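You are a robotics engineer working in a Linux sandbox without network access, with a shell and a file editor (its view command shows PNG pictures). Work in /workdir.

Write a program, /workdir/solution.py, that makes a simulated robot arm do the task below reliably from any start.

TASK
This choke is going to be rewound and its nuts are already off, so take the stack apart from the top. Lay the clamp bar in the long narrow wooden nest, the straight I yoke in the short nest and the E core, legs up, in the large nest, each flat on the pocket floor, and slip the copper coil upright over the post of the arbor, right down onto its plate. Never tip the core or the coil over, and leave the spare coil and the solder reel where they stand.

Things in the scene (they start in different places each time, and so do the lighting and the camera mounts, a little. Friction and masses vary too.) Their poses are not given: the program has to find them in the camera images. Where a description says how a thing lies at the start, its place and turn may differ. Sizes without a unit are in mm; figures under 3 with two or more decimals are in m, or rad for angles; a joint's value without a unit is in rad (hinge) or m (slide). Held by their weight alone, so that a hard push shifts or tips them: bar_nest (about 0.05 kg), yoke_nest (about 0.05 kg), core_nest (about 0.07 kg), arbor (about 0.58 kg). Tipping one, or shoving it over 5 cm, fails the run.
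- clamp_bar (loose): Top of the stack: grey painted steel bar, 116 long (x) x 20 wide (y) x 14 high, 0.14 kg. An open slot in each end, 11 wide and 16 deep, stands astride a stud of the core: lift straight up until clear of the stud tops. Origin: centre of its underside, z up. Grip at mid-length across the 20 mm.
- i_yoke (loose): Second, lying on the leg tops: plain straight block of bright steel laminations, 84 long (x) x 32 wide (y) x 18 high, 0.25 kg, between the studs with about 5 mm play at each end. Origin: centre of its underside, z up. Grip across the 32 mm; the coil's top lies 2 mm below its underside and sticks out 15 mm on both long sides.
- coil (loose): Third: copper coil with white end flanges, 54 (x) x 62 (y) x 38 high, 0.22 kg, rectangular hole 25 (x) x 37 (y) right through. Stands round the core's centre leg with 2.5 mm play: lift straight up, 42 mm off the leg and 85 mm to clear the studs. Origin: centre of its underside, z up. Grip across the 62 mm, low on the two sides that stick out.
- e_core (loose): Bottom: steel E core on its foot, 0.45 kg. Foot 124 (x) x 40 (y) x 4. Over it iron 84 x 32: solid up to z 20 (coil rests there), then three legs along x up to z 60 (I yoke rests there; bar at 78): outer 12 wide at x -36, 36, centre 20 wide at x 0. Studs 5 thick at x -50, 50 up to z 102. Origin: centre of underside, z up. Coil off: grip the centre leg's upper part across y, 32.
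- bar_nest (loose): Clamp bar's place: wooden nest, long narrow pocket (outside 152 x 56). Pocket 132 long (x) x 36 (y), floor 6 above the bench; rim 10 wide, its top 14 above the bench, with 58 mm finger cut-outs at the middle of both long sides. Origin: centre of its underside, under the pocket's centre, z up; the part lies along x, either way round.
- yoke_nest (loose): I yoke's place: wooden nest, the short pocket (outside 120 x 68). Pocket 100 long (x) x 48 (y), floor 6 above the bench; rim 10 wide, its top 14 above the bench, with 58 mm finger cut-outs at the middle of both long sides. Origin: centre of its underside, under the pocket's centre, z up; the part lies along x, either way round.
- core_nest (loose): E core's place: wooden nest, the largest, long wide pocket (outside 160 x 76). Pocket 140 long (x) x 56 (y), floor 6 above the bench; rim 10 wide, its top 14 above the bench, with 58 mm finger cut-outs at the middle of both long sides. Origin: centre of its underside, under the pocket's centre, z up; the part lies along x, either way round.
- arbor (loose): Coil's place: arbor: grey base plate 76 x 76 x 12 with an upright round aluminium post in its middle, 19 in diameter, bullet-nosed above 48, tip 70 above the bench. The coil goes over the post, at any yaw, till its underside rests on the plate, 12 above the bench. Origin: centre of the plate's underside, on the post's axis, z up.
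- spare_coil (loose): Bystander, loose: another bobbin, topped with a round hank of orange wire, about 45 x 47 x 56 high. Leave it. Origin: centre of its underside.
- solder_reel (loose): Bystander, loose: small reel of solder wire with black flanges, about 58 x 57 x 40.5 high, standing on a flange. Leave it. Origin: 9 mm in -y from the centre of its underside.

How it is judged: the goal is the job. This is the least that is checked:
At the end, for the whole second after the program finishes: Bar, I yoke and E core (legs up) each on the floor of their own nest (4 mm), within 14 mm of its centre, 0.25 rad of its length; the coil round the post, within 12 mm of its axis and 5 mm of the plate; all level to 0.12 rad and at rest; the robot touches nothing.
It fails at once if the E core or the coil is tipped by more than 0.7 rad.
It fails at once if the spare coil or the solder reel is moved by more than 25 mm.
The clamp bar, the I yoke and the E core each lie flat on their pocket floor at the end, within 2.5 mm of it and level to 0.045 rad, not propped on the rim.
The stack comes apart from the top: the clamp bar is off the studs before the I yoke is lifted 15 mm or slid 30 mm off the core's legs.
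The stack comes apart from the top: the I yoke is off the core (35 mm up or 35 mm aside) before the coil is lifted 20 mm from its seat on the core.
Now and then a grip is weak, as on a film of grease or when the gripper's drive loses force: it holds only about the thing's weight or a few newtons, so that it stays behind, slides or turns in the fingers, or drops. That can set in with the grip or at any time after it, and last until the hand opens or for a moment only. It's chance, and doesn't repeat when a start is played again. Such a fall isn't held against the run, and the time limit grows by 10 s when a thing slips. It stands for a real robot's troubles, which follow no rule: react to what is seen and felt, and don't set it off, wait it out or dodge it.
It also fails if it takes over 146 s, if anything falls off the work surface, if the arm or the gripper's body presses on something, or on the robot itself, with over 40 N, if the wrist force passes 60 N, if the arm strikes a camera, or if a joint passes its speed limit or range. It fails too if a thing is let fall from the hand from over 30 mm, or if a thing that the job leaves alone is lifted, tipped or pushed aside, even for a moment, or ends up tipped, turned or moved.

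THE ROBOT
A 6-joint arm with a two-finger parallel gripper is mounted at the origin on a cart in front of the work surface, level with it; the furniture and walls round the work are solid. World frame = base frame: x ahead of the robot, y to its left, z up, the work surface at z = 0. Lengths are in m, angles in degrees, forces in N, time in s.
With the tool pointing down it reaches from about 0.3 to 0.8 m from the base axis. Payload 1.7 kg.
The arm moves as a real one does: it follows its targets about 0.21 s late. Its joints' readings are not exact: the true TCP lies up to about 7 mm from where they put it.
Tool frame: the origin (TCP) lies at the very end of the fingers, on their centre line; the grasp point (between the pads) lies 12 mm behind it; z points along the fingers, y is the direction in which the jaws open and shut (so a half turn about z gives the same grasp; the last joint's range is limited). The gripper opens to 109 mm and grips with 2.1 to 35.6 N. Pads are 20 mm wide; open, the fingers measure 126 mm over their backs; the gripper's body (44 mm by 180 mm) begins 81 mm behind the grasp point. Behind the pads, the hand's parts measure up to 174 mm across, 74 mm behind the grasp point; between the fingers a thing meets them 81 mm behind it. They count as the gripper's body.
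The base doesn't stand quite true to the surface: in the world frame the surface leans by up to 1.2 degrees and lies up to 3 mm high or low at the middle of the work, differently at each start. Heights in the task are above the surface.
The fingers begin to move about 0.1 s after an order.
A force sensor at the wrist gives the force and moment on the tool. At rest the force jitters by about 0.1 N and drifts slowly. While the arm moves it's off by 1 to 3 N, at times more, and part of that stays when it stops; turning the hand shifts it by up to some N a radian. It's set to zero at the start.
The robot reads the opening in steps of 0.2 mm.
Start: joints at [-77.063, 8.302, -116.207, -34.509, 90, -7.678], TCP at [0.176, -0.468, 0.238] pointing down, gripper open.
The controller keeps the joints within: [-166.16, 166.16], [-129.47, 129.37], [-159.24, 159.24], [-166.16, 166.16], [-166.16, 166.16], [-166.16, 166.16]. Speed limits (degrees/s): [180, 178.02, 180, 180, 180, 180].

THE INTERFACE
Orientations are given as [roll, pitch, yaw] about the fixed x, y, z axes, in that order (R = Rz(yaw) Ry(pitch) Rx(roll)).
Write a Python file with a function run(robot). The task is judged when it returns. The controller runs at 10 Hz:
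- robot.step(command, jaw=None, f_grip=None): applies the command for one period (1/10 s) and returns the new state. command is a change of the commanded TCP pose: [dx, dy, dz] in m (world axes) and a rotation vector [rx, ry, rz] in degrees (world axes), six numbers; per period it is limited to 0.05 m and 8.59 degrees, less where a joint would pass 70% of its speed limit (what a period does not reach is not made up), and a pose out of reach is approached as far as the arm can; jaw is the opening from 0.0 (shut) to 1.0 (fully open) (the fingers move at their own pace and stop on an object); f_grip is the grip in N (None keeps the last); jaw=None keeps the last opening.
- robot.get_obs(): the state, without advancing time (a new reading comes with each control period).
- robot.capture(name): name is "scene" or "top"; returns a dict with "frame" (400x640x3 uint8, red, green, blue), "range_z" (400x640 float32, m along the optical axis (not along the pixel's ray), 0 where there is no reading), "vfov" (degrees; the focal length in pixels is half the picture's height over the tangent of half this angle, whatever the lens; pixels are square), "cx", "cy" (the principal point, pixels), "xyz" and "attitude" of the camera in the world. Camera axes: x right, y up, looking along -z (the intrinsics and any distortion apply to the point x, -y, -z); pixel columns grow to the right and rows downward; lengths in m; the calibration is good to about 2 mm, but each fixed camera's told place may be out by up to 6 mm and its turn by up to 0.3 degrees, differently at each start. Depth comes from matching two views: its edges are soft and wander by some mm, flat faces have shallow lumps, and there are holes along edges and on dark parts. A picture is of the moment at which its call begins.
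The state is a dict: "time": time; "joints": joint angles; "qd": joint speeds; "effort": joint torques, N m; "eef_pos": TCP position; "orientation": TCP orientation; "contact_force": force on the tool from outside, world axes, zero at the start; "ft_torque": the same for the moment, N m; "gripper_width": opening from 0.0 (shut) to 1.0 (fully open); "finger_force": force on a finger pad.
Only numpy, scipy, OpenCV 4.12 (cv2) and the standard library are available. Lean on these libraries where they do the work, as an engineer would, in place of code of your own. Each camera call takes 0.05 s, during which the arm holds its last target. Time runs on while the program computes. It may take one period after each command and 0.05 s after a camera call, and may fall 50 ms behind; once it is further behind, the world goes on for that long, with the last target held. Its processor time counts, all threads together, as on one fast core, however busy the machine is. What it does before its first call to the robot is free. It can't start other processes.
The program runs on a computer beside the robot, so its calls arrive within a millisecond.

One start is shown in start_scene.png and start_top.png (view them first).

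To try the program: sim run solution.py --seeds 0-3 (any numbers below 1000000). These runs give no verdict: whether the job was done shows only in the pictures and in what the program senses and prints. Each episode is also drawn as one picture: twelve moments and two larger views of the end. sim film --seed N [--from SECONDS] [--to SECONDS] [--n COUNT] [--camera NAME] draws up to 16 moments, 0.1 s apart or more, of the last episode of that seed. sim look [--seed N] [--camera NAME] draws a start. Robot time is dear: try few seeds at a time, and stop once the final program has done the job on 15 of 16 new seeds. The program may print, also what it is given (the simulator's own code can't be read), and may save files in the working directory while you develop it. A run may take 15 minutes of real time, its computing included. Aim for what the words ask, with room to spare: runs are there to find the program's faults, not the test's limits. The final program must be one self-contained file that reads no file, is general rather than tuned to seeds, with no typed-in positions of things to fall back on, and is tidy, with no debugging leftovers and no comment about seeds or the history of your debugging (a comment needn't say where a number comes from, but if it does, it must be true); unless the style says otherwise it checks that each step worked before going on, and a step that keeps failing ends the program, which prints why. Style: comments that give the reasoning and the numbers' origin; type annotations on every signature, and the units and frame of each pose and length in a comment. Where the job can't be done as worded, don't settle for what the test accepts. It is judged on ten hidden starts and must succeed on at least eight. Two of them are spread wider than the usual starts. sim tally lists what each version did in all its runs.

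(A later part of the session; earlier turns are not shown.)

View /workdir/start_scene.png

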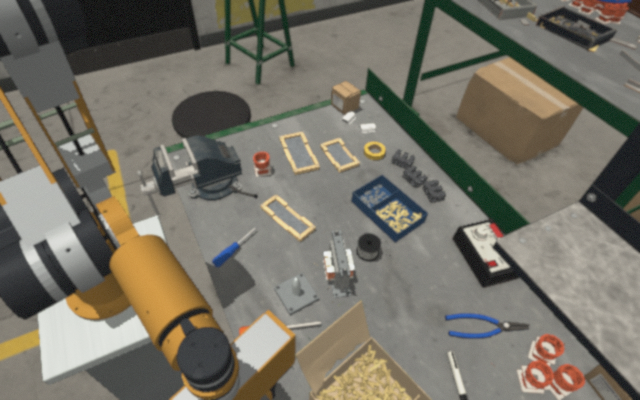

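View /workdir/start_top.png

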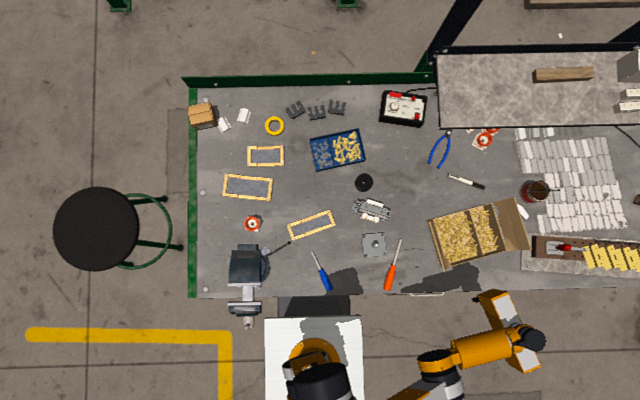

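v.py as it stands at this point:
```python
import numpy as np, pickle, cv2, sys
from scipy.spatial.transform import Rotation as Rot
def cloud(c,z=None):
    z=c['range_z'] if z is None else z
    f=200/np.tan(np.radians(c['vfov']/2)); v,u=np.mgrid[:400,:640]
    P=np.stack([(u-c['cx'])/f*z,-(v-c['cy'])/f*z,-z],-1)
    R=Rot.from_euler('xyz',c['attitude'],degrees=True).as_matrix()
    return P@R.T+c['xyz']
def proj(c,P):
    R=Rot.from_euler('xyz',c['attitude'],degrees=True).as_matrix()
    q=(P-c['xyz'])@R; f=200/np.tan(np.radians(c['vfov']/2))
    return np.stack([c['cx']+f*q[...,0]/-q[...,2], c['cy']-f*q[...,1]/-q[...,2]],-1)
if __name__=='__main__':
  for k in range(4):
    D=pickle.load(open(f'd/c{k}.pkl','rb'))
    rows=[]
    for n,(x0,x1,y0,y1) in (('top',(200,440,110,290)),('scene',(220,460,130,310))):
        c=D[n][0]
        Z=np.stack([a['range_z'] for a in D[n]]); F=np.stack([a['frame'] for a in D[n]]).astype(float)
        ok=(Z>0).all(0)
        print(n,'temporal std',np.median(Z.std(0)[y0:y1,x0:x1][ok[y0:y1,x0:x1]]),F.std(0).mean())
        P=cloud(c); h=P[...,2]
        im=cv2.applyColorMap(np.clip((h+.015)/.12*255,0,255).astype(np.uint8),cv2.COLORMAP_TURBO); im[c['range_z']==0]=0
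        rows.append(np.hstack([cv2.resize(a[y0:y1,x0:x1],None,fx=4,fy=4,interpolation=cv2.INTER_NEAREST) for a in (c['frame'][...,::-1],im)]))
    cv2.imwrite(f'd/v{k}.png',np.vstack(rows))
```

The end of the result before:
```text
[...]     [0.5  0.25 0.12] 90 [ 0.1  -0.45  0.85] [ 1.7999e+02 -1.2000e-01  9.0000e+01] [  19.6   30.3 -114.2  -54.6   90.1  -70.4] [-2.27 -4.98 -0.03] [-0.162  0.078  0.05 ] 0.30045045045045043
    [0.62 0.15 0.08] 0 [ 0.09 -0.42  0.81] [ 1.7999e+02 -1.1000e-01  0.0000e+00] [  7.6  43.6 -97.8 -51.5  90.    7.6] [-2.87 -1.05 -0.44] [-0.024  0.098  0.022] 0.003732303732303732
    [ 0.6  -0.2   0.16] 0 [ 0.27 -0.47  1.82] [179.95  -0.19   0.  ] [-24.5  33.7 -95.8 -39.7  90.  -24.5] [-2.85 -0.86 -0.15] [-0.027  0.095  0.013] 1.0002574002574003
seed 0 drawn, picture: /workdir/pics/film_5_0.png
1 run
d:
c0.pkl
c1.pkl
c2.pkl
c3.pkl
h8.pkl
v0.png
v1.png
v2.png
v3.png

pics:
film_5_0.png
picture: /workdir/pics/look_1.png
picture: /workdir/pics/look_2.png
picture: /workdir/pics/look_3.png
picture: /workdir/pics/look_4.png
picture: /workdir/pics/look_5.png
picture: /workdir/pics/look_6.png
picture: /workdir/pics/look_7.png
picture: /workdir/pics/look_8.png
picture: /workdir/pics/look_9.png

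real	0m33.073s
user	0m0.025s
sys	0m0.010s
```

```bash
cd /workdir; cat > v2.py <<'E'
from v import *
shots,log=pickle.load(open('d/h8.pkl','rb'))
for n in ('top','scene'):
  T=[]
  for s in shots[1:]:
    c=s[n]; p=s['obs']['eef_pos']; u=proj(c,p+[0,0,.04]); u0=np.round(u).astype(int)-[65,60]
    im=cv2.resize(c['frame'][u0[1]:u0[1]+120,u0[0]:u0[0]+130,::-1],None,fx=4,fy=4,interpolation=cv2.INTER_CUBIC) if u0[1]+120<=400 else np.zeros((480,520,3),np.uint8)
    cv2.circle(im,tuple(((proj(c,p)-u0+.5)*4).astype(int)),3,(0,0,255),-1)
    T.append(im)
  cv2.imwrite(f'd/g_{n}.png',np.vstack([np.hstack(T[i:i+3]) for i in (0,3,6)]))
L=[cv2.imread(f'pics/look_{i}.png') for i in range(1,10)]; print(L[0].shape)
L=[cv2.resize(a[int(a.shape[0]*.2):int(a.shape[0]*.8),int(a.shape[1]*.27):int(a.shape[1]*.77)],(640,480)) for a in L]
cv2.imwrite('d/looks.png',np.vstack([np.hstack(L[i:i+3]) for i in (0,3,6)]))
E
python3 v2.py
```

View /workdir/d/g_scene.png

View /workdir/d/g_top.png

View /workdir/d/looks.png

View /workdir/pics/film_5_0.png

```text
(400, 640, 3)
```

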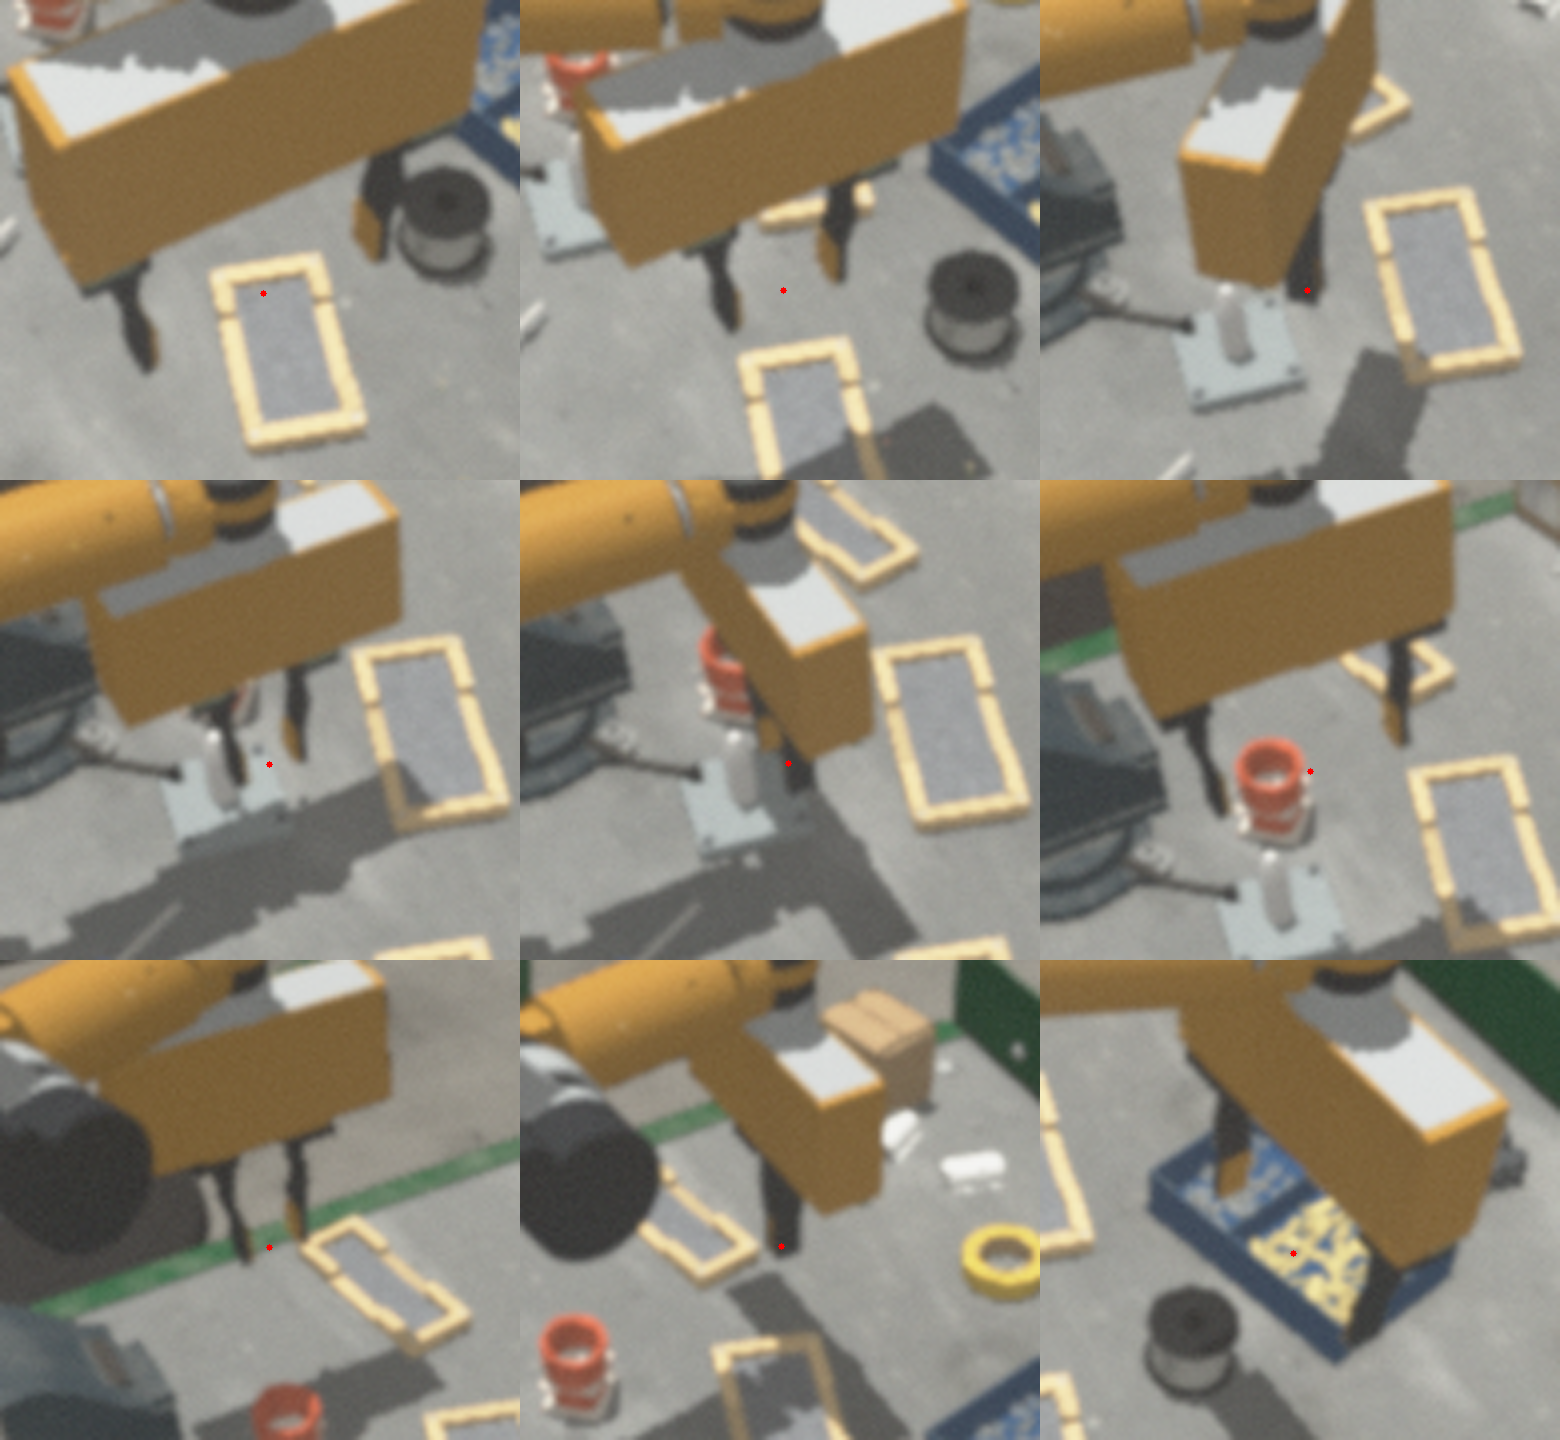

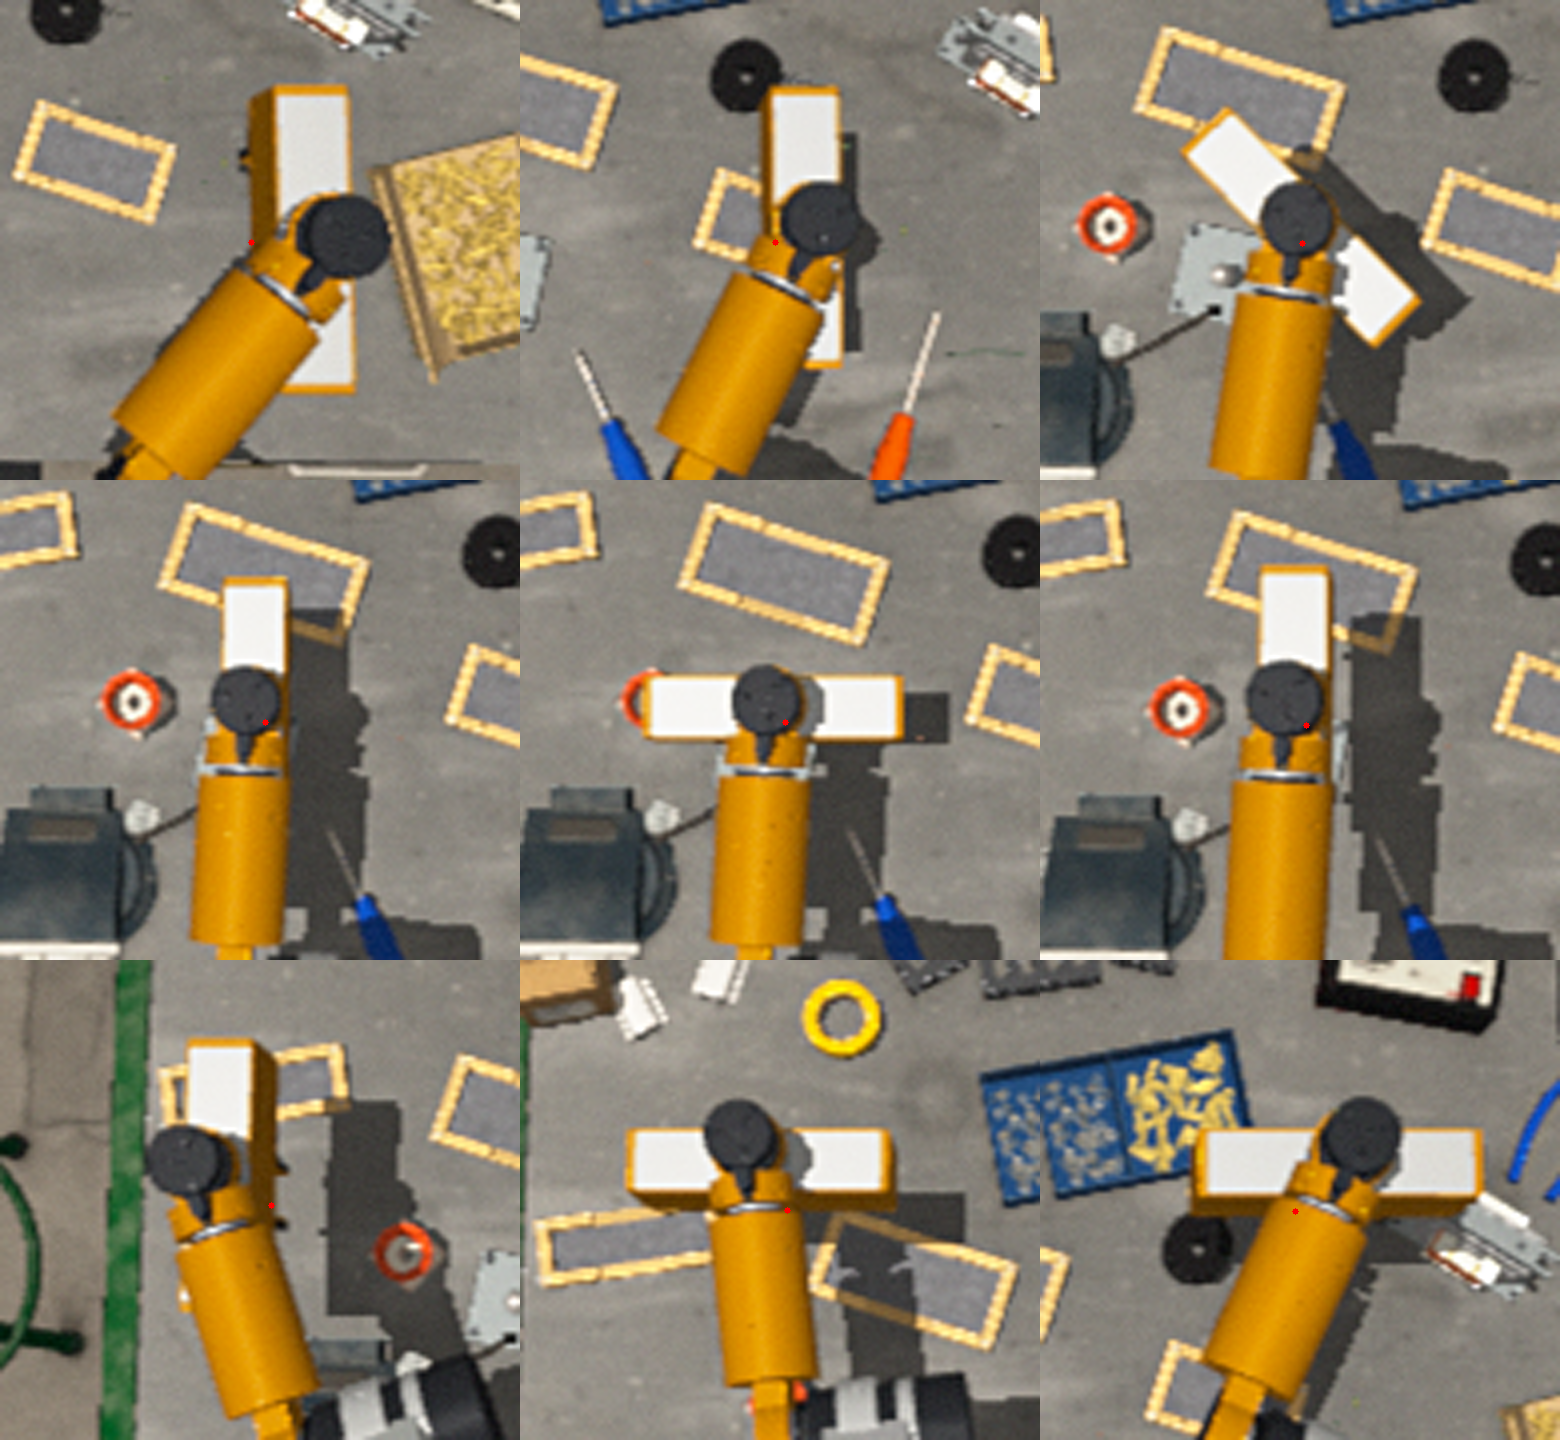

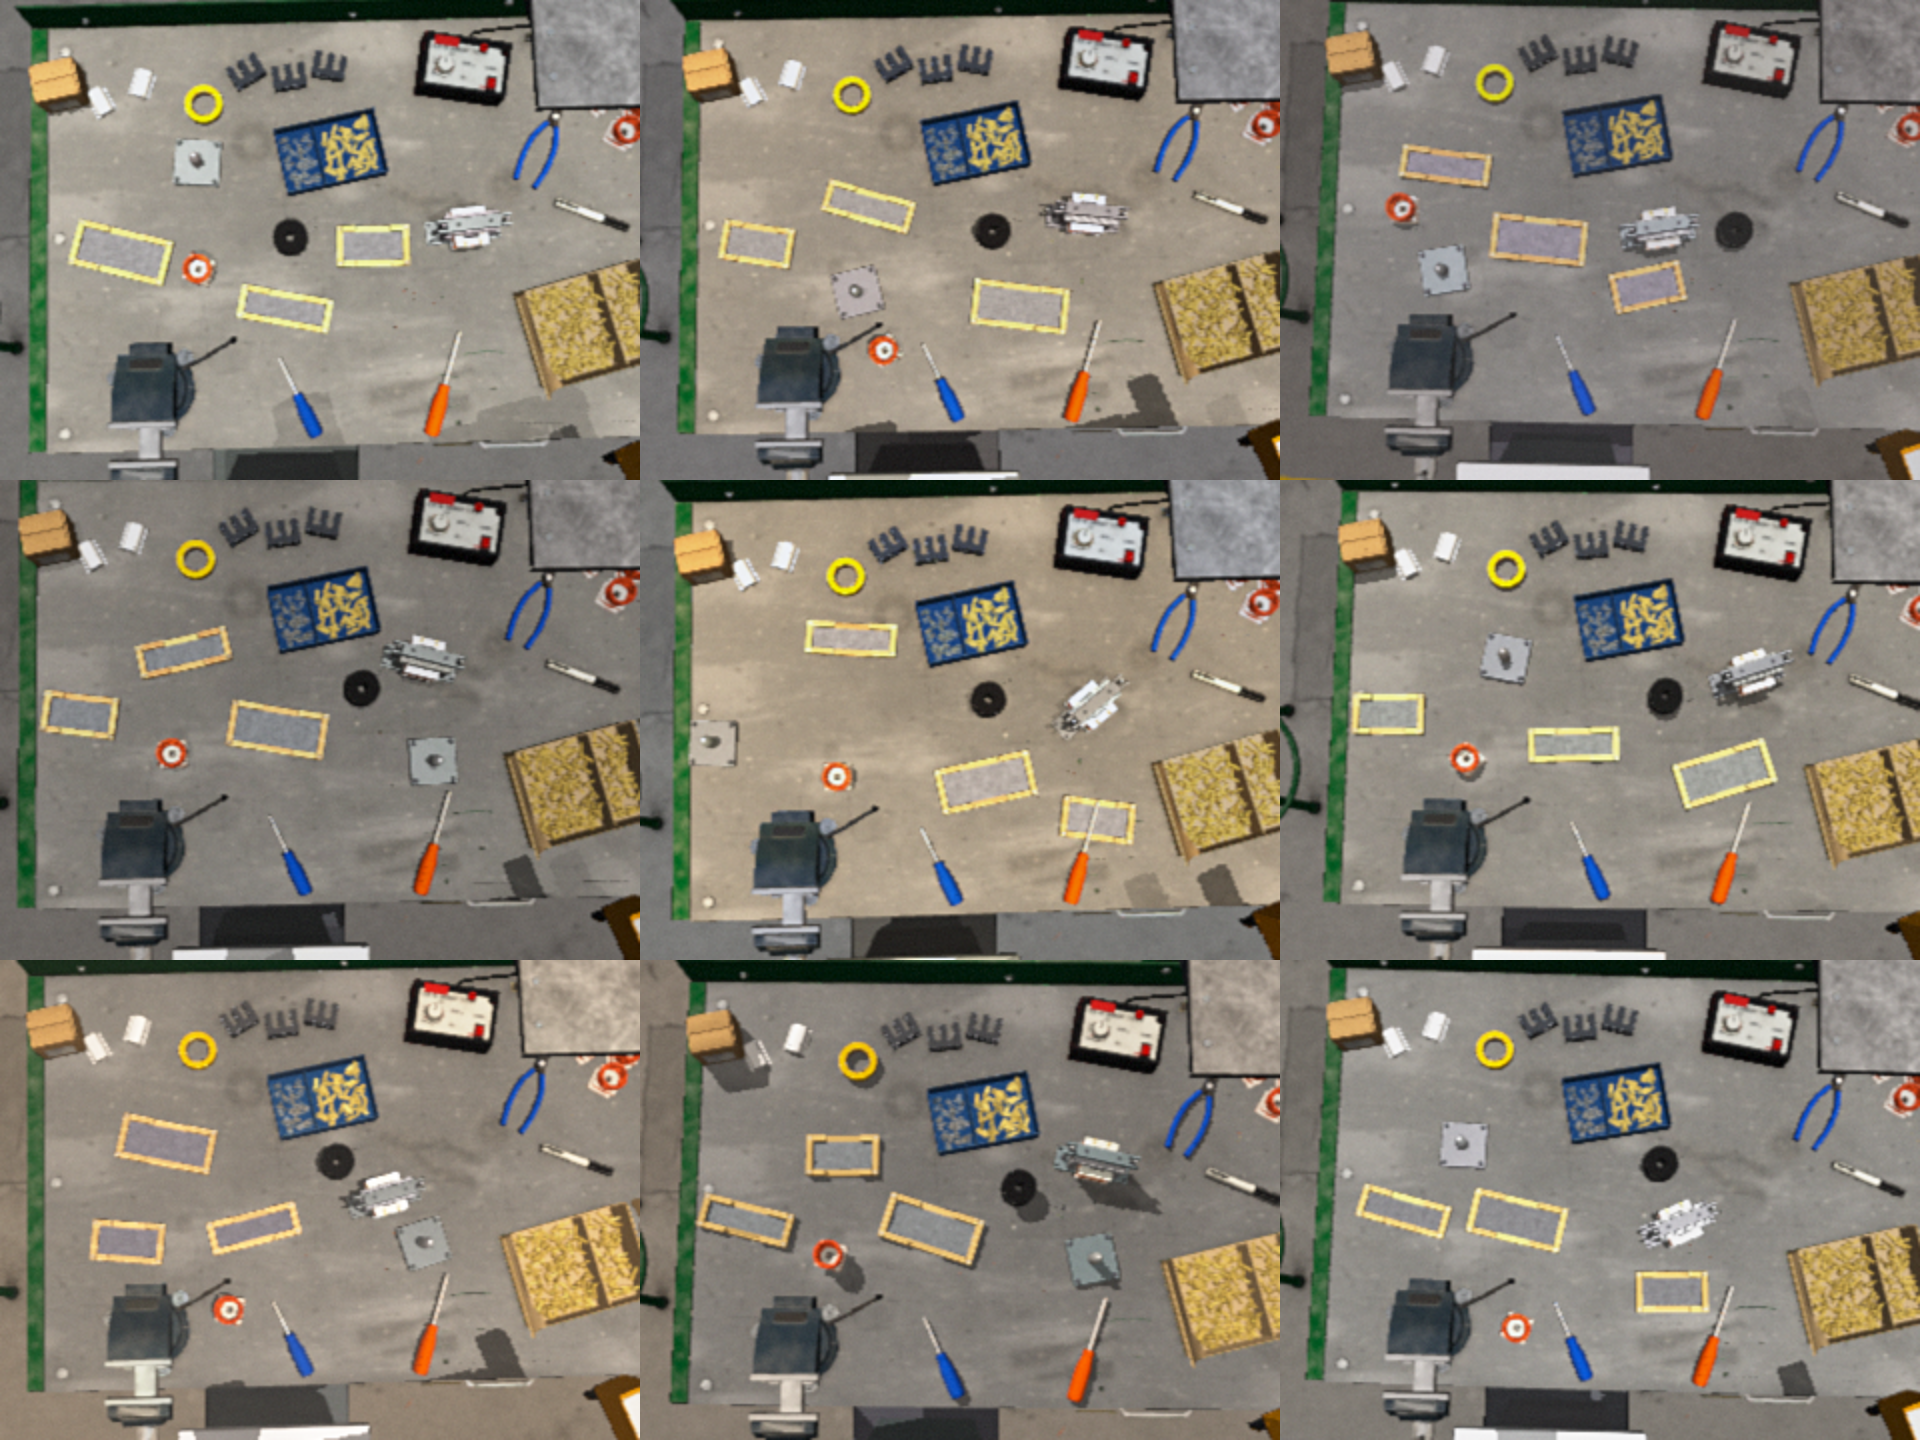

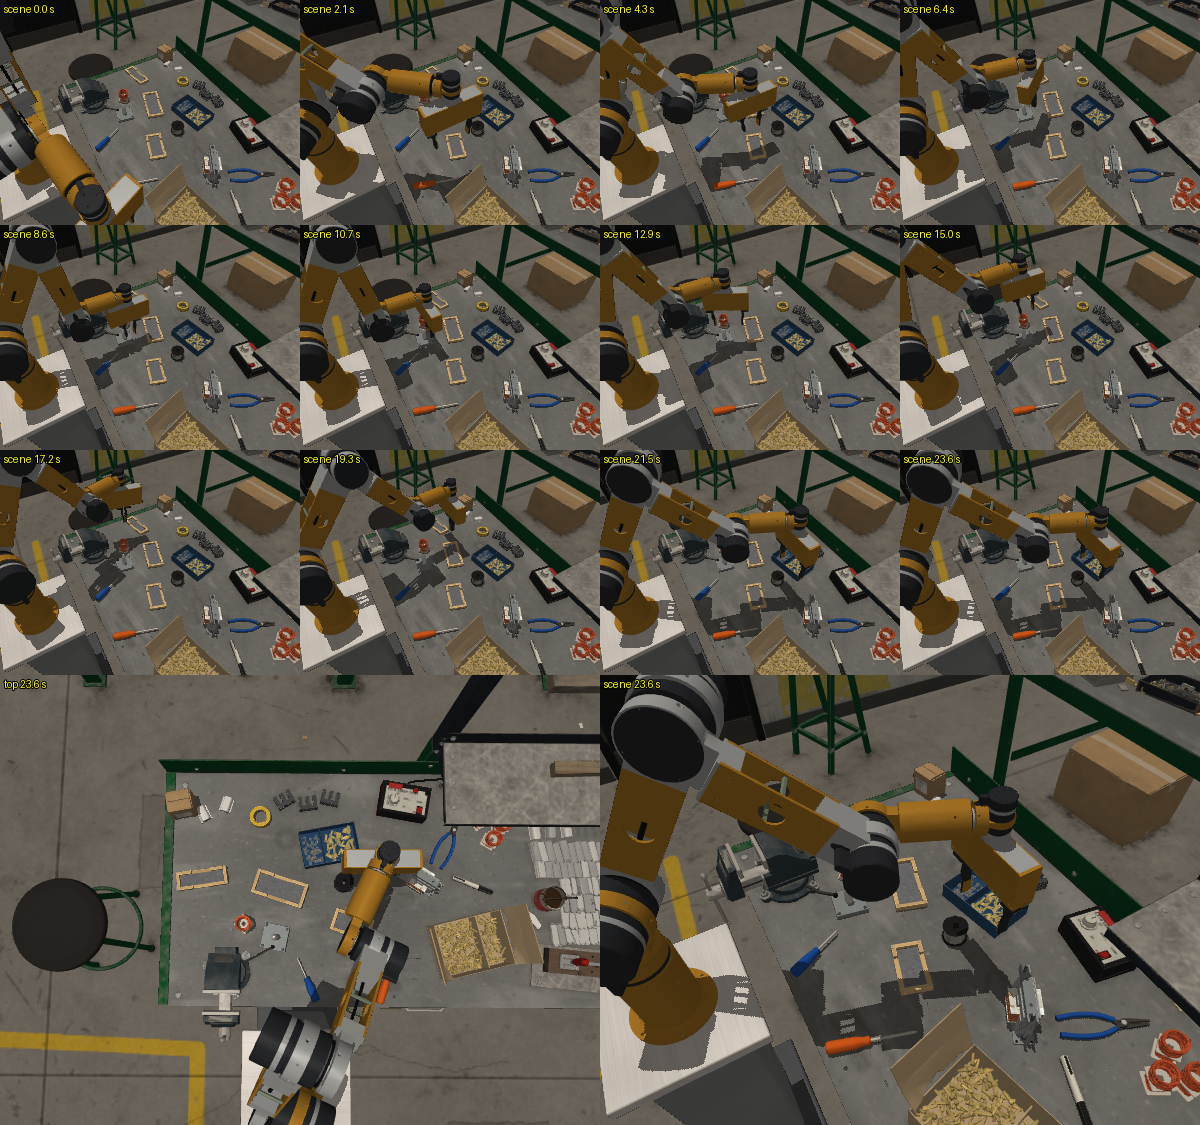

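```bash
cd /workdir; cat > v3.py <<'E'
from v import *
np.set_printoptions(suppress=True,precision=2,linewidth=200)
T=[]
for k in range(4):
    D=pickle.load(open(f'd/c{k}.pkl','rb')); row=[]
    for n in ('top','scene'):
        c=D[n][0]; Z=np.stack([a['range_z'] for a in D[n]]); z=Z.sum(0)/np.maximum((Z>0).sum(0),1)
        P=cloud(c,z); m=(z>0)&(P[...,0]>.25)&(P[...,0]<.8)&(abs(P[...,1])<.4)&(abs(P[...,2])<.03)
        Q=P[m]; A=np.c_[Q[:,0]-.5,Q[:,1],np.ones(len(Q))]; w=np.ones(len(Q),bool)
        for t in (.01,.006,.004,.004,.004):
            co=np.linalg.lstsq(A[w],Q[w,2],rcond=None)[0]; w=abs(A@co-Q[:,2])<t
        print(k,n,c['xyz'].round(3),co*1e3,(A@co-Q[:,2])[w].std()*1e3)
        h=P[...,2]-(co[0]*(P[...,0]-.5)+co[1]*P[...,1]+co[2])
        im=cv2.applyColorMap(np.clip((h+.01)/.03*255,0,255).astype(np.uint8),cv2.COLORMAP_TURBO); row.append(im)
        if n=='top':
            v=(P[...,0]>.2)&(P[...,0]<.4)&(P[...,1]>.1)&(P[...,1]<.3)&(h>.05); print(' vise',np.percentile(h[v],[50,95]),P[v&(h>.085)][:,0].max())
    T.append(np.hstack(row))
cv2.imwrite('d/pl.png',np.vstack(T))
shots,log=pickle.load(open('d/h8.pkl','rb'))
for o in log[:110]: print(round(o['time'],2),o['cmd']*1e3,(o['eef_pos']-o['cmd'])*1e3,o['contact_force'],o['ft_torque']*100,round(o['gripper_width']*109,1),round(o['finger_force'],1))
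E
python3 v3.py
```

View /workdir/d/pl.png

```text
0 top [ 0.42 -0.01  1.38] [-16.45   2.79  -2.38] 2.0099236994100083
 vise [0.12 0.15] 0.38590156314480856
0 scene [ 0.23 -0.6   0.86] [-16.02   3.06  -0.15] 1.75663301233893
1 top [ 0.38 -0.04  1.41] [ 7.61 15.98  5.5 ] 2.034426246101967
 vise [0.12 0.15] 0.39371379656128547
1 scene [ 0.19 -0.64  0.85] [ 4.58 20.23 -1.43] 1.786680793940752
2 top [ 0.38 -0.03  1.4 ] [18.64  0.16  1.51] 2.0735736299055127
 vise [0.12 0.15] 0.3828454141630355
2 scene [ 0.18 -0.62  0.85] [22.87  2.37 -0.48] 1.7568171856454233
3 top [ 0.4  -0.02  1.39] [ 0.14 11.12 12.17] 1.996475250495169
 vise [0.12 0.15] 0.39305481273309195
3 scene [ 0.2  -0.63  0.84] [-2.41 16.79  9.87] 1.701994642506162
0.2 [ 179.23 -464.38  237.42] [-3.26 -3.17  0.25] [-0.18 -0.05 -0.2 ] [0.78 0.05 0.53] 109.0 0.0
0.3 [ 188.37 -455.5   236.7 ] [-11.7  -11.77   0.98] [-0.71 -0.35 -0.09] [-2.54  4.02 -0.78] 109.0 0.0
0.4 [ 202.41 -441.86  235.59] [-20.84 -21.85   2.43] [-0.97 -0.51  0.38] [-4.51  3.01 -0.18] 109.0 0.0
0.5 [ 220.38 -424.42  234.18] [-29.28 -29.96   3.04] [-0.47 -0.36  0.23] [-1.87  3.07  1.34] 109.0 0.0
0.6 [ 241.28 -404.12  232.53] [-36.36 -37.28   3.85] [-0.99 -0.57 -0.  ] [-4.05  2.92 -0.08] 109.0 0.0
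0.7 [ 264.14 -381.92  230.72] [-41.63 -42.98   4.5 ] [-1.02 -0.42  0.02] [-1.46  1.92  0.77] 109.0 0.0
0.8 [ 287.98 -358.77  228.84] [-44.98 -46.79   4.96] [-0.58 -0.03 -0.57] [-1.12  1.15 -1.73] 109.0 0.0
0.9 [ 311.82 -335.62  226.96] [-46.38 -48.65   5.27] [-0.41 -0.79 -0.29] [-0.71 -0.56  0.63] 109.0 0.0
1.0 [ 334.68 -313.42  225.15] [-45.88 -48.51   5.37] [ 0.47  0.02 -0.77] [-0.9  -0.53  0.11] 109.0 0.0
1.1 [ 355.58 -293.13  223.51] [-43.49 -46.3    5.26] [ 0.62 -0.19 -0.69] [-0.41 -1.84  0.41] 109.0 0.0
1.2 [ 373.55 -275.69  222.09] [-39.12 -42.12   6.59] [ 1.49  0.81 -0.43] [ 1.06 -2.45 -0.08] 109.0 0.0
1.3 [ 387.59 -262.05  220.98] [-33.27 -35.35   6.59] [-0.13 -0.22 -0.08] [ 1.34 -3.77  0.11] 109.0 0.0
1.4 [ 396.73 -253.17  220.26] [-26.54 -25.56   3.78] [ 0.91  1.31 -0.77] [ 3.4  -3.36 -0.1 ] 109.0 0.0
1.5 [ 400. -250.  220.] [-16.68 -15.04   2.43] [ 1.27  0.82 -0.2 ] [ 3.13 -5.24  1.29] 109.0 0.0
1.6 [ 400. -250.  220.] [-8.   -6.24  1.69] [ 1.16  0.71 -0.15] [ 3.11 -5.69  0.15] 109.0 0.0
1.7 [ 400. -250.  220.] [-3.61 -2.26  1.45] [ 0.87 -0.16 -0.21] [ 1.33 -3.94 -1.32] 109.0 0.0
1.8 [ 400. -250.  220.] [-1.69 -1.18  1.31] [ 0.87 -0.2  -0.26] [-0.19 -2.85  0.01] 109.0 0.0
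1.9 [ 400. -250.  220.] [-0.93 -0.88  1.06] [ 1.03 -0.19 -0.22] [ 0.05 -3.15 -0.33] 109.0 0.0
2.0 [ 400. -250.  220.] [-0.53 -0.76  0.94] [ 0.92 -0.36 -0.1 ] [ 0.11 -2.58  0.22] 109.0 0.0
2.1 [ 400. -250.  220.] [-0.28 -0.65  0.87] [ 0.84 -0.26 -0.27] [ 0.16 -2.6   0.13] 109.0 0.0
2.2 [ 400. -250.  220.] [-0.12 -0.56  0.83] [ 0.67 -0.17 -0.38] [-0.4  -2.88 -0.52] 109.0 0.0
2.3 [ 400. -250.  220.] [-0.04 -0.5   0.81] [ 0.65 -0.05 -0.35] [-0.47 -1.95  1.09] 109.0 0.0
2.4 [ 400. -250.  220.] [ 0.03 -0.47  0.81] [ 0.74 -0.02 -0.36] [-0.08 -2.5   0.14] 109.0 0.0
2.5 [ 400. -250.  220.] [ 0.06 -0.44  0.8 ] [ 0.68 -0.2  -0.18] [ 0.57 -2.35 -0.61] 109.0 0.0
2.7 [ 403.7  -242.59  214.07] [-3.37 -7.81  6.81] [ 0.52 -0.14 -0.62] [-0.62  1.35  0.25] 109.0 0.0
2.8 [ 412.96 -224.07  199.26] [ -9.3  -24.93  21.82] [ 0.96 -1.07  0.18] [-5.97 -0.5   0.02] 99.3 0.0
2.9 [ 425. -200.  180.] [-15.67 -39.93  34.15] [ 0.89 -1.47  0.75] [-4.54  0.19 -0.14] 84.2 0.0
3.0 [ 437.04 -175.93  160.74] [-18.98 -47.22  39.51] [ 0.06 -2.13  0.66] [-2.98 -0.77 -0.28] 68.5 0.0
3.1 [ 446.3  -157.41  145.93] [-17.4  -44.65  36.95] [1.59 0.61 0.42] [-0.89 -2.46  0.15] 56.8 0.0
3.2 [ 450. -150.  140.] [-11.1  -30.82  25.3 ] [ 0.72 -0.41 -0.48] [ 3.31 -4.27 -0.2 ] 54.7 0.0
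3.3 [ 450. -150.  140.] [ -4.3  -14.55  11.77] [ 1.21 -0.03 -0.97] [ 4.31 -4.92 -1.26] 54.5 0.0
3.4 [ 450. -150.  140.] [-0.91 -5.92  4.84] [ 0.66 -0.11 -0.23] [ 2.97 -3.67 -0.32] 54.5 0.0
3.5 [ 450. -150.  140.] [ 0.28 -2.88  2.95] [ 0.89  0.14 -0.28] [ 2.2  -2.37  0.99] 54.5 0.0
3.6 [ 450. -150.  140.] [ 0.62 -1.97  2.67] [ 0.5  -0.18 -0.3 ] [ 0.29 -1.91  0.33] 54.5 0.0
3.7 [ 450. -150.  140.] [ 0.54 -1.57  2.3 ] [ 0.7  -0.34 -0.16] [-0.08 -2.02 -0.15] 54.5 0.0
3.8 [ 450. -150.  140.] [ 0.38 -1.2   1.77] [ 0.82 -0.44 -0.16] [-0.85 -2.96  0.7 ] 54.5 0.0
3.9 [ 450. -150.  140.] [ 0.25 -0.92  1.37] [ 0.83 -0.63 -0.32] [-0.2  -2.28  0.27] 54.5 0.0
4.0 [ 450. -150.  140.] [ 0.2  -0.74  1.13] [ 0.47 -0.18 -0.17] [-0.4  -1.76  0.58] 54.5 0.0
4.1 [ 450. -150.  140.] [ 0.15 -0.61  0.99] [ 0.68 -0.4  -0.08] [ 0.29 -3.02 -0.23] 54.5 0.0
4.2 [ 450. -150.  140.] [ 0.14 -0.55  0.92] [ 0.73 -0.21  0.03] [ 0.37 -2.04  0.37] 54.5 0.0
4.4 [ 450.   -145.8   139.44] [ 0.08 -4.57  1.36] [ 0.56 -0.33  0.06] [-2.21 -2.11  0.44] 54.5 0.0
4.5 [ 450.   -134.4   137.92] [  0.13 -14.31   2.6 ] [ 0.93 -0.76 -0.05] [-4.37 -2.1  -0.94] 44.8 0.0
4.6 [ 450.   -117.6   135.68] [  0.06 -25.19   3.64] [ 1.08 -0.49 -0.03] [-4.68 -2.98 -0.47] 29.7 0.0
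4.7 [450.   -97.2  132.96] [ -0.02 -34.27   4.24] [ 0.27 -1.38  0.25] [-3.21 -2.81 -1.12] 14.0 0.0
4.8 [450. -75. 130.] [  0.03 -40.59   4.75] [ 0.1  -0.88 -0.62] [-1.81 -0.85 -0.44] 2.2 0.0
4.9 [450.   -52.8  127.04] [  0.25 -43.61   5.42] [ 0.63 -0.92  0.21] [-1.03 -0.02 -1.  ] 0.4 0.0
5.0 [450.   -32.4  124.32] [  0.65 -43.12   6.35] [ 0.56 -0.68  0.01] [0.24 1.74 0.37] 0.4 0.0
5.1 [450.   -15.6  122.08] [  0.8  -38.93   6.2 ] [-1.53  0.33 -1.09] [2.29 2.21 0.25] 0.4 0.0
5.2 [450.    -4.2  120.56] [  0.64 -31.     5.06] [-0.57 -0.69 -1.  ] [2.79 2.97 0.68] 0.4 0.0
5.3 [450.   0. 120.] [  0.38 -19.38   3.4 ] [-0.29  0.1  -0.62] [5.34 1.95 0.94] 0.4 0.0
5.4 [450.   0. 120.] [ 0.12 -8.75  1.91] [-1.57  0.89 -1.02] [3.63 3.4  0.06] 0.4 0.0
5.5 [450.   0. 120.] [ 0.06 -3.66  1.24] [-1.55 -0.07 -0.31] [2.71 4.54 0.48] 0.4 0.0
5.6 [450.   0. 120.] [ 0.14 -1.95  1.07] [-1.42 -0.09 -0.09] [1.55 4.17 0.86] 0.4 0.0
5.7 [450.   0. 120.] [ 0.16 -1.4   1.02] [-1.39 -0.07 -0.13] [-0.12  4.19  0.59] 0.4 0.0
5.8 [450.   0. 120.] [ 0.14 -1.14  0.95] [-1.19 -0.03 -0.21] [0.56 4.75 0.69] 0.4 0.0
5.9 [450.   0. 120.] [ 0.12 -0.95  0.9 ] [-1.19 -0.15 -0.02] [0.82 4.78 0.76] 0.4 0.0
6.0 [450.   0. 120.] [ 0.12 -0.71  0.87] [-0.88  0.05  0.03] [ 1.55  4.07 -0.07] 0.4 0.0
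6.1 [450.   0. 120.] [ 0.1  -0.62  0.83] [-1.15  0.22 -0.05] [ 0.82  4.81 -0.2 ] 0.4 0.0
6.2 [450.   0. 120.] [ 0.1  -0.56  0.82] [-1.11  0.07 -0.11] [1.16 3.53 0.25] 0.4 0.0
6.3 [450.   0. 120.] [ 0.11 -0.46  0.82] [-1.2   0.02 -0.19] [0.81 3.89 0.24] 0.4 0.0
6.5 [450.     1.4  118.04] [ 0.08 -1.8   2.7 ] [-1.18  0.07 -0.19] [0.27 4.2  0.52] 0.4 0.0
6.6 [450.     5.2  112.72] [ 0.36 -5.07  7.57] [-1.31 -0.42  0.06] [-0.6   4.7   0.68] 10.2 0.0
6.7 [450.    10.8  104.88] [ 0.59 -8.74 12.94] [-0.27 -0.18  0.54] [0.05 3.34 2.07] 25.2 0.0
6.8 [450.    17.6   95.36] [  0.72 -11.85  17.38] [-1.26 -0.36  0.01] [0.81 4.57 1.  ] 31.7 0.0
6.9 [450.  25.  85.] [  0.76 -13.98  20.29] [-1.21 -0.27  1.51] [0.17 2.42 0.78] 32.5 0.0
7.0 [450.    32.4   74.64] [  0.73 -14.94  21.51] [-0.48  0.12  0.34] [1.19 2.25 0.15] 32.7 0.0
7.1 [450.    39.2   65.12] [  0.63 -14.71  21.01] [0.08 0.39 0.67] [1.37 0.84 0.35] 32.7 0.0
7.2 [450.    44.8   57.28] [  0.45 -13.27  18.79] [-0.2  0.1  0.1] [2.06 0.21 0.57] 32.7 0.0
7.3 [450.    48.6   51.96] [  0.19 -10.58  14.82] [ 0.33 -0.18 -0.46] [ 0.27 -0.86 -0.52] 32.7 0.0
7.4 [450.  50.  50.] [-0.12 -6.68  9.14] [0.44 0.14 0.53] [ 0.93 -2.23 -0.43] 32.7 0.0
7.5 [450.  50.  50.] [-0.5  -3.11  3.91] [0.66 0.05 0.01] [ 1.44 -2.94 -0.36] 32.7 0.0
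7.6 [450.  50.  50.] [-0.62 -1.31  1.42] [ 0.86 -0.1  -0.44] [-0.21 -2.24  1.1 ] 32.7 0.0
7.7 [450.  50.  50.] [-0.34 -0.76  0.98] [ 0.27 -1.04  0.47] [-16.    10.16   3.61] 32.7 0.5
7.8 [450.  50.  50.] [-0.11 -0.63  1.08] [ 0.33 -0.91  0.01] [-17.47  12.45   2.21] 32.7 0.4
7.9 [450.  50.  50.] [-0.02 -0.53  1.08] [ 0.21 -1.03  0.2 ] [-19.18  11.92   3.44] 32.7 0.5
8.0 [450.  50.  50.] [ 0.01 -0.48  1.02] [ 0.27 -1.29  0.72] [-21.25  12.4    2.96] 32.7 0.6
8.1 [450.  50.  50.] [ 0.01 -0.45  0.96] [ 0.58 -1.26  1.22] [-24.13  11.48   3.3 ] 32.7 0.6
8.2 [450.  50.  50.] [ 0.01 -0.43  0.92] [ 0.69 -1.65  1.22] [-27.08   7.76   3.41] 32.7 0.7
8.3 [450.  50.  50.] [-0.02 -0.44  0.86] [ 0.96 -1.45  1.05] [-23.25   4.23   3.03] 32.7 0.6
8.4 [450.  50.  50.] [-0.03 -0.41  0.83] [ 0.92 -1.8   1.39] [-26.36   0.44   3.8 ] 32.7 0.7
8.6 [450.  50.  50.] [-0.06 -0.43  0.79] [ 1.06 -1.53  1.38] [-23.61  -3.21   2.77] 32.7 0.6
8.7 [450.  50.  50.] [-0.07 -0.4   0.77] [ 1.27 -1.15  0.76] [-13.85  -8.58   1.41] 32.7 0.4
8.8 [450.  50.  50.] [-0.14 -0.29  0.67] [ 1.03 -0.23 -0.18] [-0.16 -2.38  0.09] 32.7 0.0
8.9 [450.  50.  50.] [-0.17 -0.26  0.61] [ 0.58 -0.56 -0.26] [ 0.34 -2.81 -0.02] 32.7 0.0
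9.0 [450.  50.  50.] [-0.19 -0.26  0.58] [ 0.38 -0.63  0.36] [ 0.31 -1.1  -0.85] 32.7 0.0
9.1 [450.  50.  50.] [-0.2  -0.26  0.55] [ 0.04 -0.18 -0.13] [ 0.96 -1.62  0.03] 32.7 0.0
9.2 [450.  50.  50.] [-0.23 -0.26  0.49] [ 0.26 -0.58 -0.26] [-0.21 -0.61  0.21] 32.7 0.0
9.3 [450.  50.  50.] [-0.27 -0.26  0.42] [-0.16 -0.27 -0.39] [ 0.06  0.1  -0.19] 32.7 0.0
9.4 [450.  50.  50.] [-0.02 -0.27  0.6 ] [-1.03 -0.16  0.59] [ 0.67  2.61 -0.51] 32.7 0.0
9.5 [450.  50.  50.] [ 0.05 -0.26  0.64] [-1.11  0.14 -0.02] [1.83 3.   0.99] 32.7 0.0
9.6 [450.  50.  50.] [ 0.13 -0.27  0.67] [-0.24 -0.56  0.86] [0.74 4.   0.26] 32.7 0.0
9.7 [450.  50.  50.] [ 0.22 -0.28  0.72] [-1.19  0.04 -0.19] [1.23 3.88 0.62] 32.7 0.0
9.8 [450.  50.  50.] [ 0.28 -0.28  0.75] [-1.65  0.02  0.15] [-0.11  5.86  0.9 ] 32.7 0.0
9.9 [450.  50.  50.] [ 0.34 -0.28  0.77] [-2.54  0.07 -0.29] [0.14 6.08 2.01] 32.7 0.0
10.0 [450.  50.  50.] [ 0.39 -0.28  0.81] [-2.27  0.08 -0.46] [-0.61  8.94  1.62] 32.7 0.0
10.1 [450.  50.  50.] [ 0.43 -0.29  0.83] [-2.01 -0.63  0.15] [-0.39  7.82  2.1 ] 32.7 0.0
10.2 [450.  50.  50.] [ 0.45 -0.29  0.84] [-2.9  -0.54 -0.42] [-1.58 10.64  1.57] 32.7 0.0
10.3 [450.  50.  50.] [ 0.48 -0.29  0.86] [-2.61 -1.23  0.28] [-3.2   9.13  2.26] 32.7 0.0
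10.4 [450.  50.  50.] [ 0.49 -0.29  0.86] [-3.04 -0.75  0.05] [-2.42 10.35  2.55] 32.7 0.0
10.5 [450.  50.  50.] [ 0.5  -0.28  0.87] [-2.81 -1.1   0.26] [-2.48 10.57  3.15] 32.7 0.0
10.6 [450.  50.  50.] [ 0.57 -0.16  0.93] [-2.59 -1.23  0.23] [-2.78  9.54  1.94] 32.7 0.0
10.7 [450.  50.  50.] [ 0.61 -0.1   0.97] [-2.57 -1.28  0.16] [-2.97 10.49  2.63] 32.7 0.0
10.8 [450.  50.  50.] [ 0.64 -0.05  0.99] [-3.03 -1.3   0.02] [-3.95  9.76  3.18] 32.7 0.0
10.9 [450.  50.  50.] [ 0.28 -0.    0.83] [-2.8  -1.16  0.15] [-3.03 10.88  2.21] 32.7 0.0
11.0 [450.  50.  50.] [0.07 0.03 0.74] [-2.71 -1.13 -0.24] [-3.25  9.73  1.67] 32.7 0.0
11.1 [450.  50.  50.] [0.04 0.04 0.72] [-2.86 -1.37 -0.05] [-3.03  9.65  1.94] 32.7 0.0
11.2 [450.  50.  50.] [0.02 0.06 0.72] [-2.85 -1.17 -0.09] [-3.12  9.79  2.85] 32.7 0.0
11.3 [450.  50.  50.] [-0.01  0.06  0.69] [-2.91 -1.22 -0.05] [-2.68 10.88  2.8 ] 32.7 0.0
11.4 [450.  50.  50.] [-0.02  0.06  0.7 ] [-3.06 -1.27  0.1 ] [-3.71  9.31  2.38] 32.7 0.0
11.6 [450.   50.   50.8] [-0.01 -0.04 -0.11] [-3.1  -1.21 -0.1 ] [-3.46 10.23  1.7 ] 32.7 0.0
```

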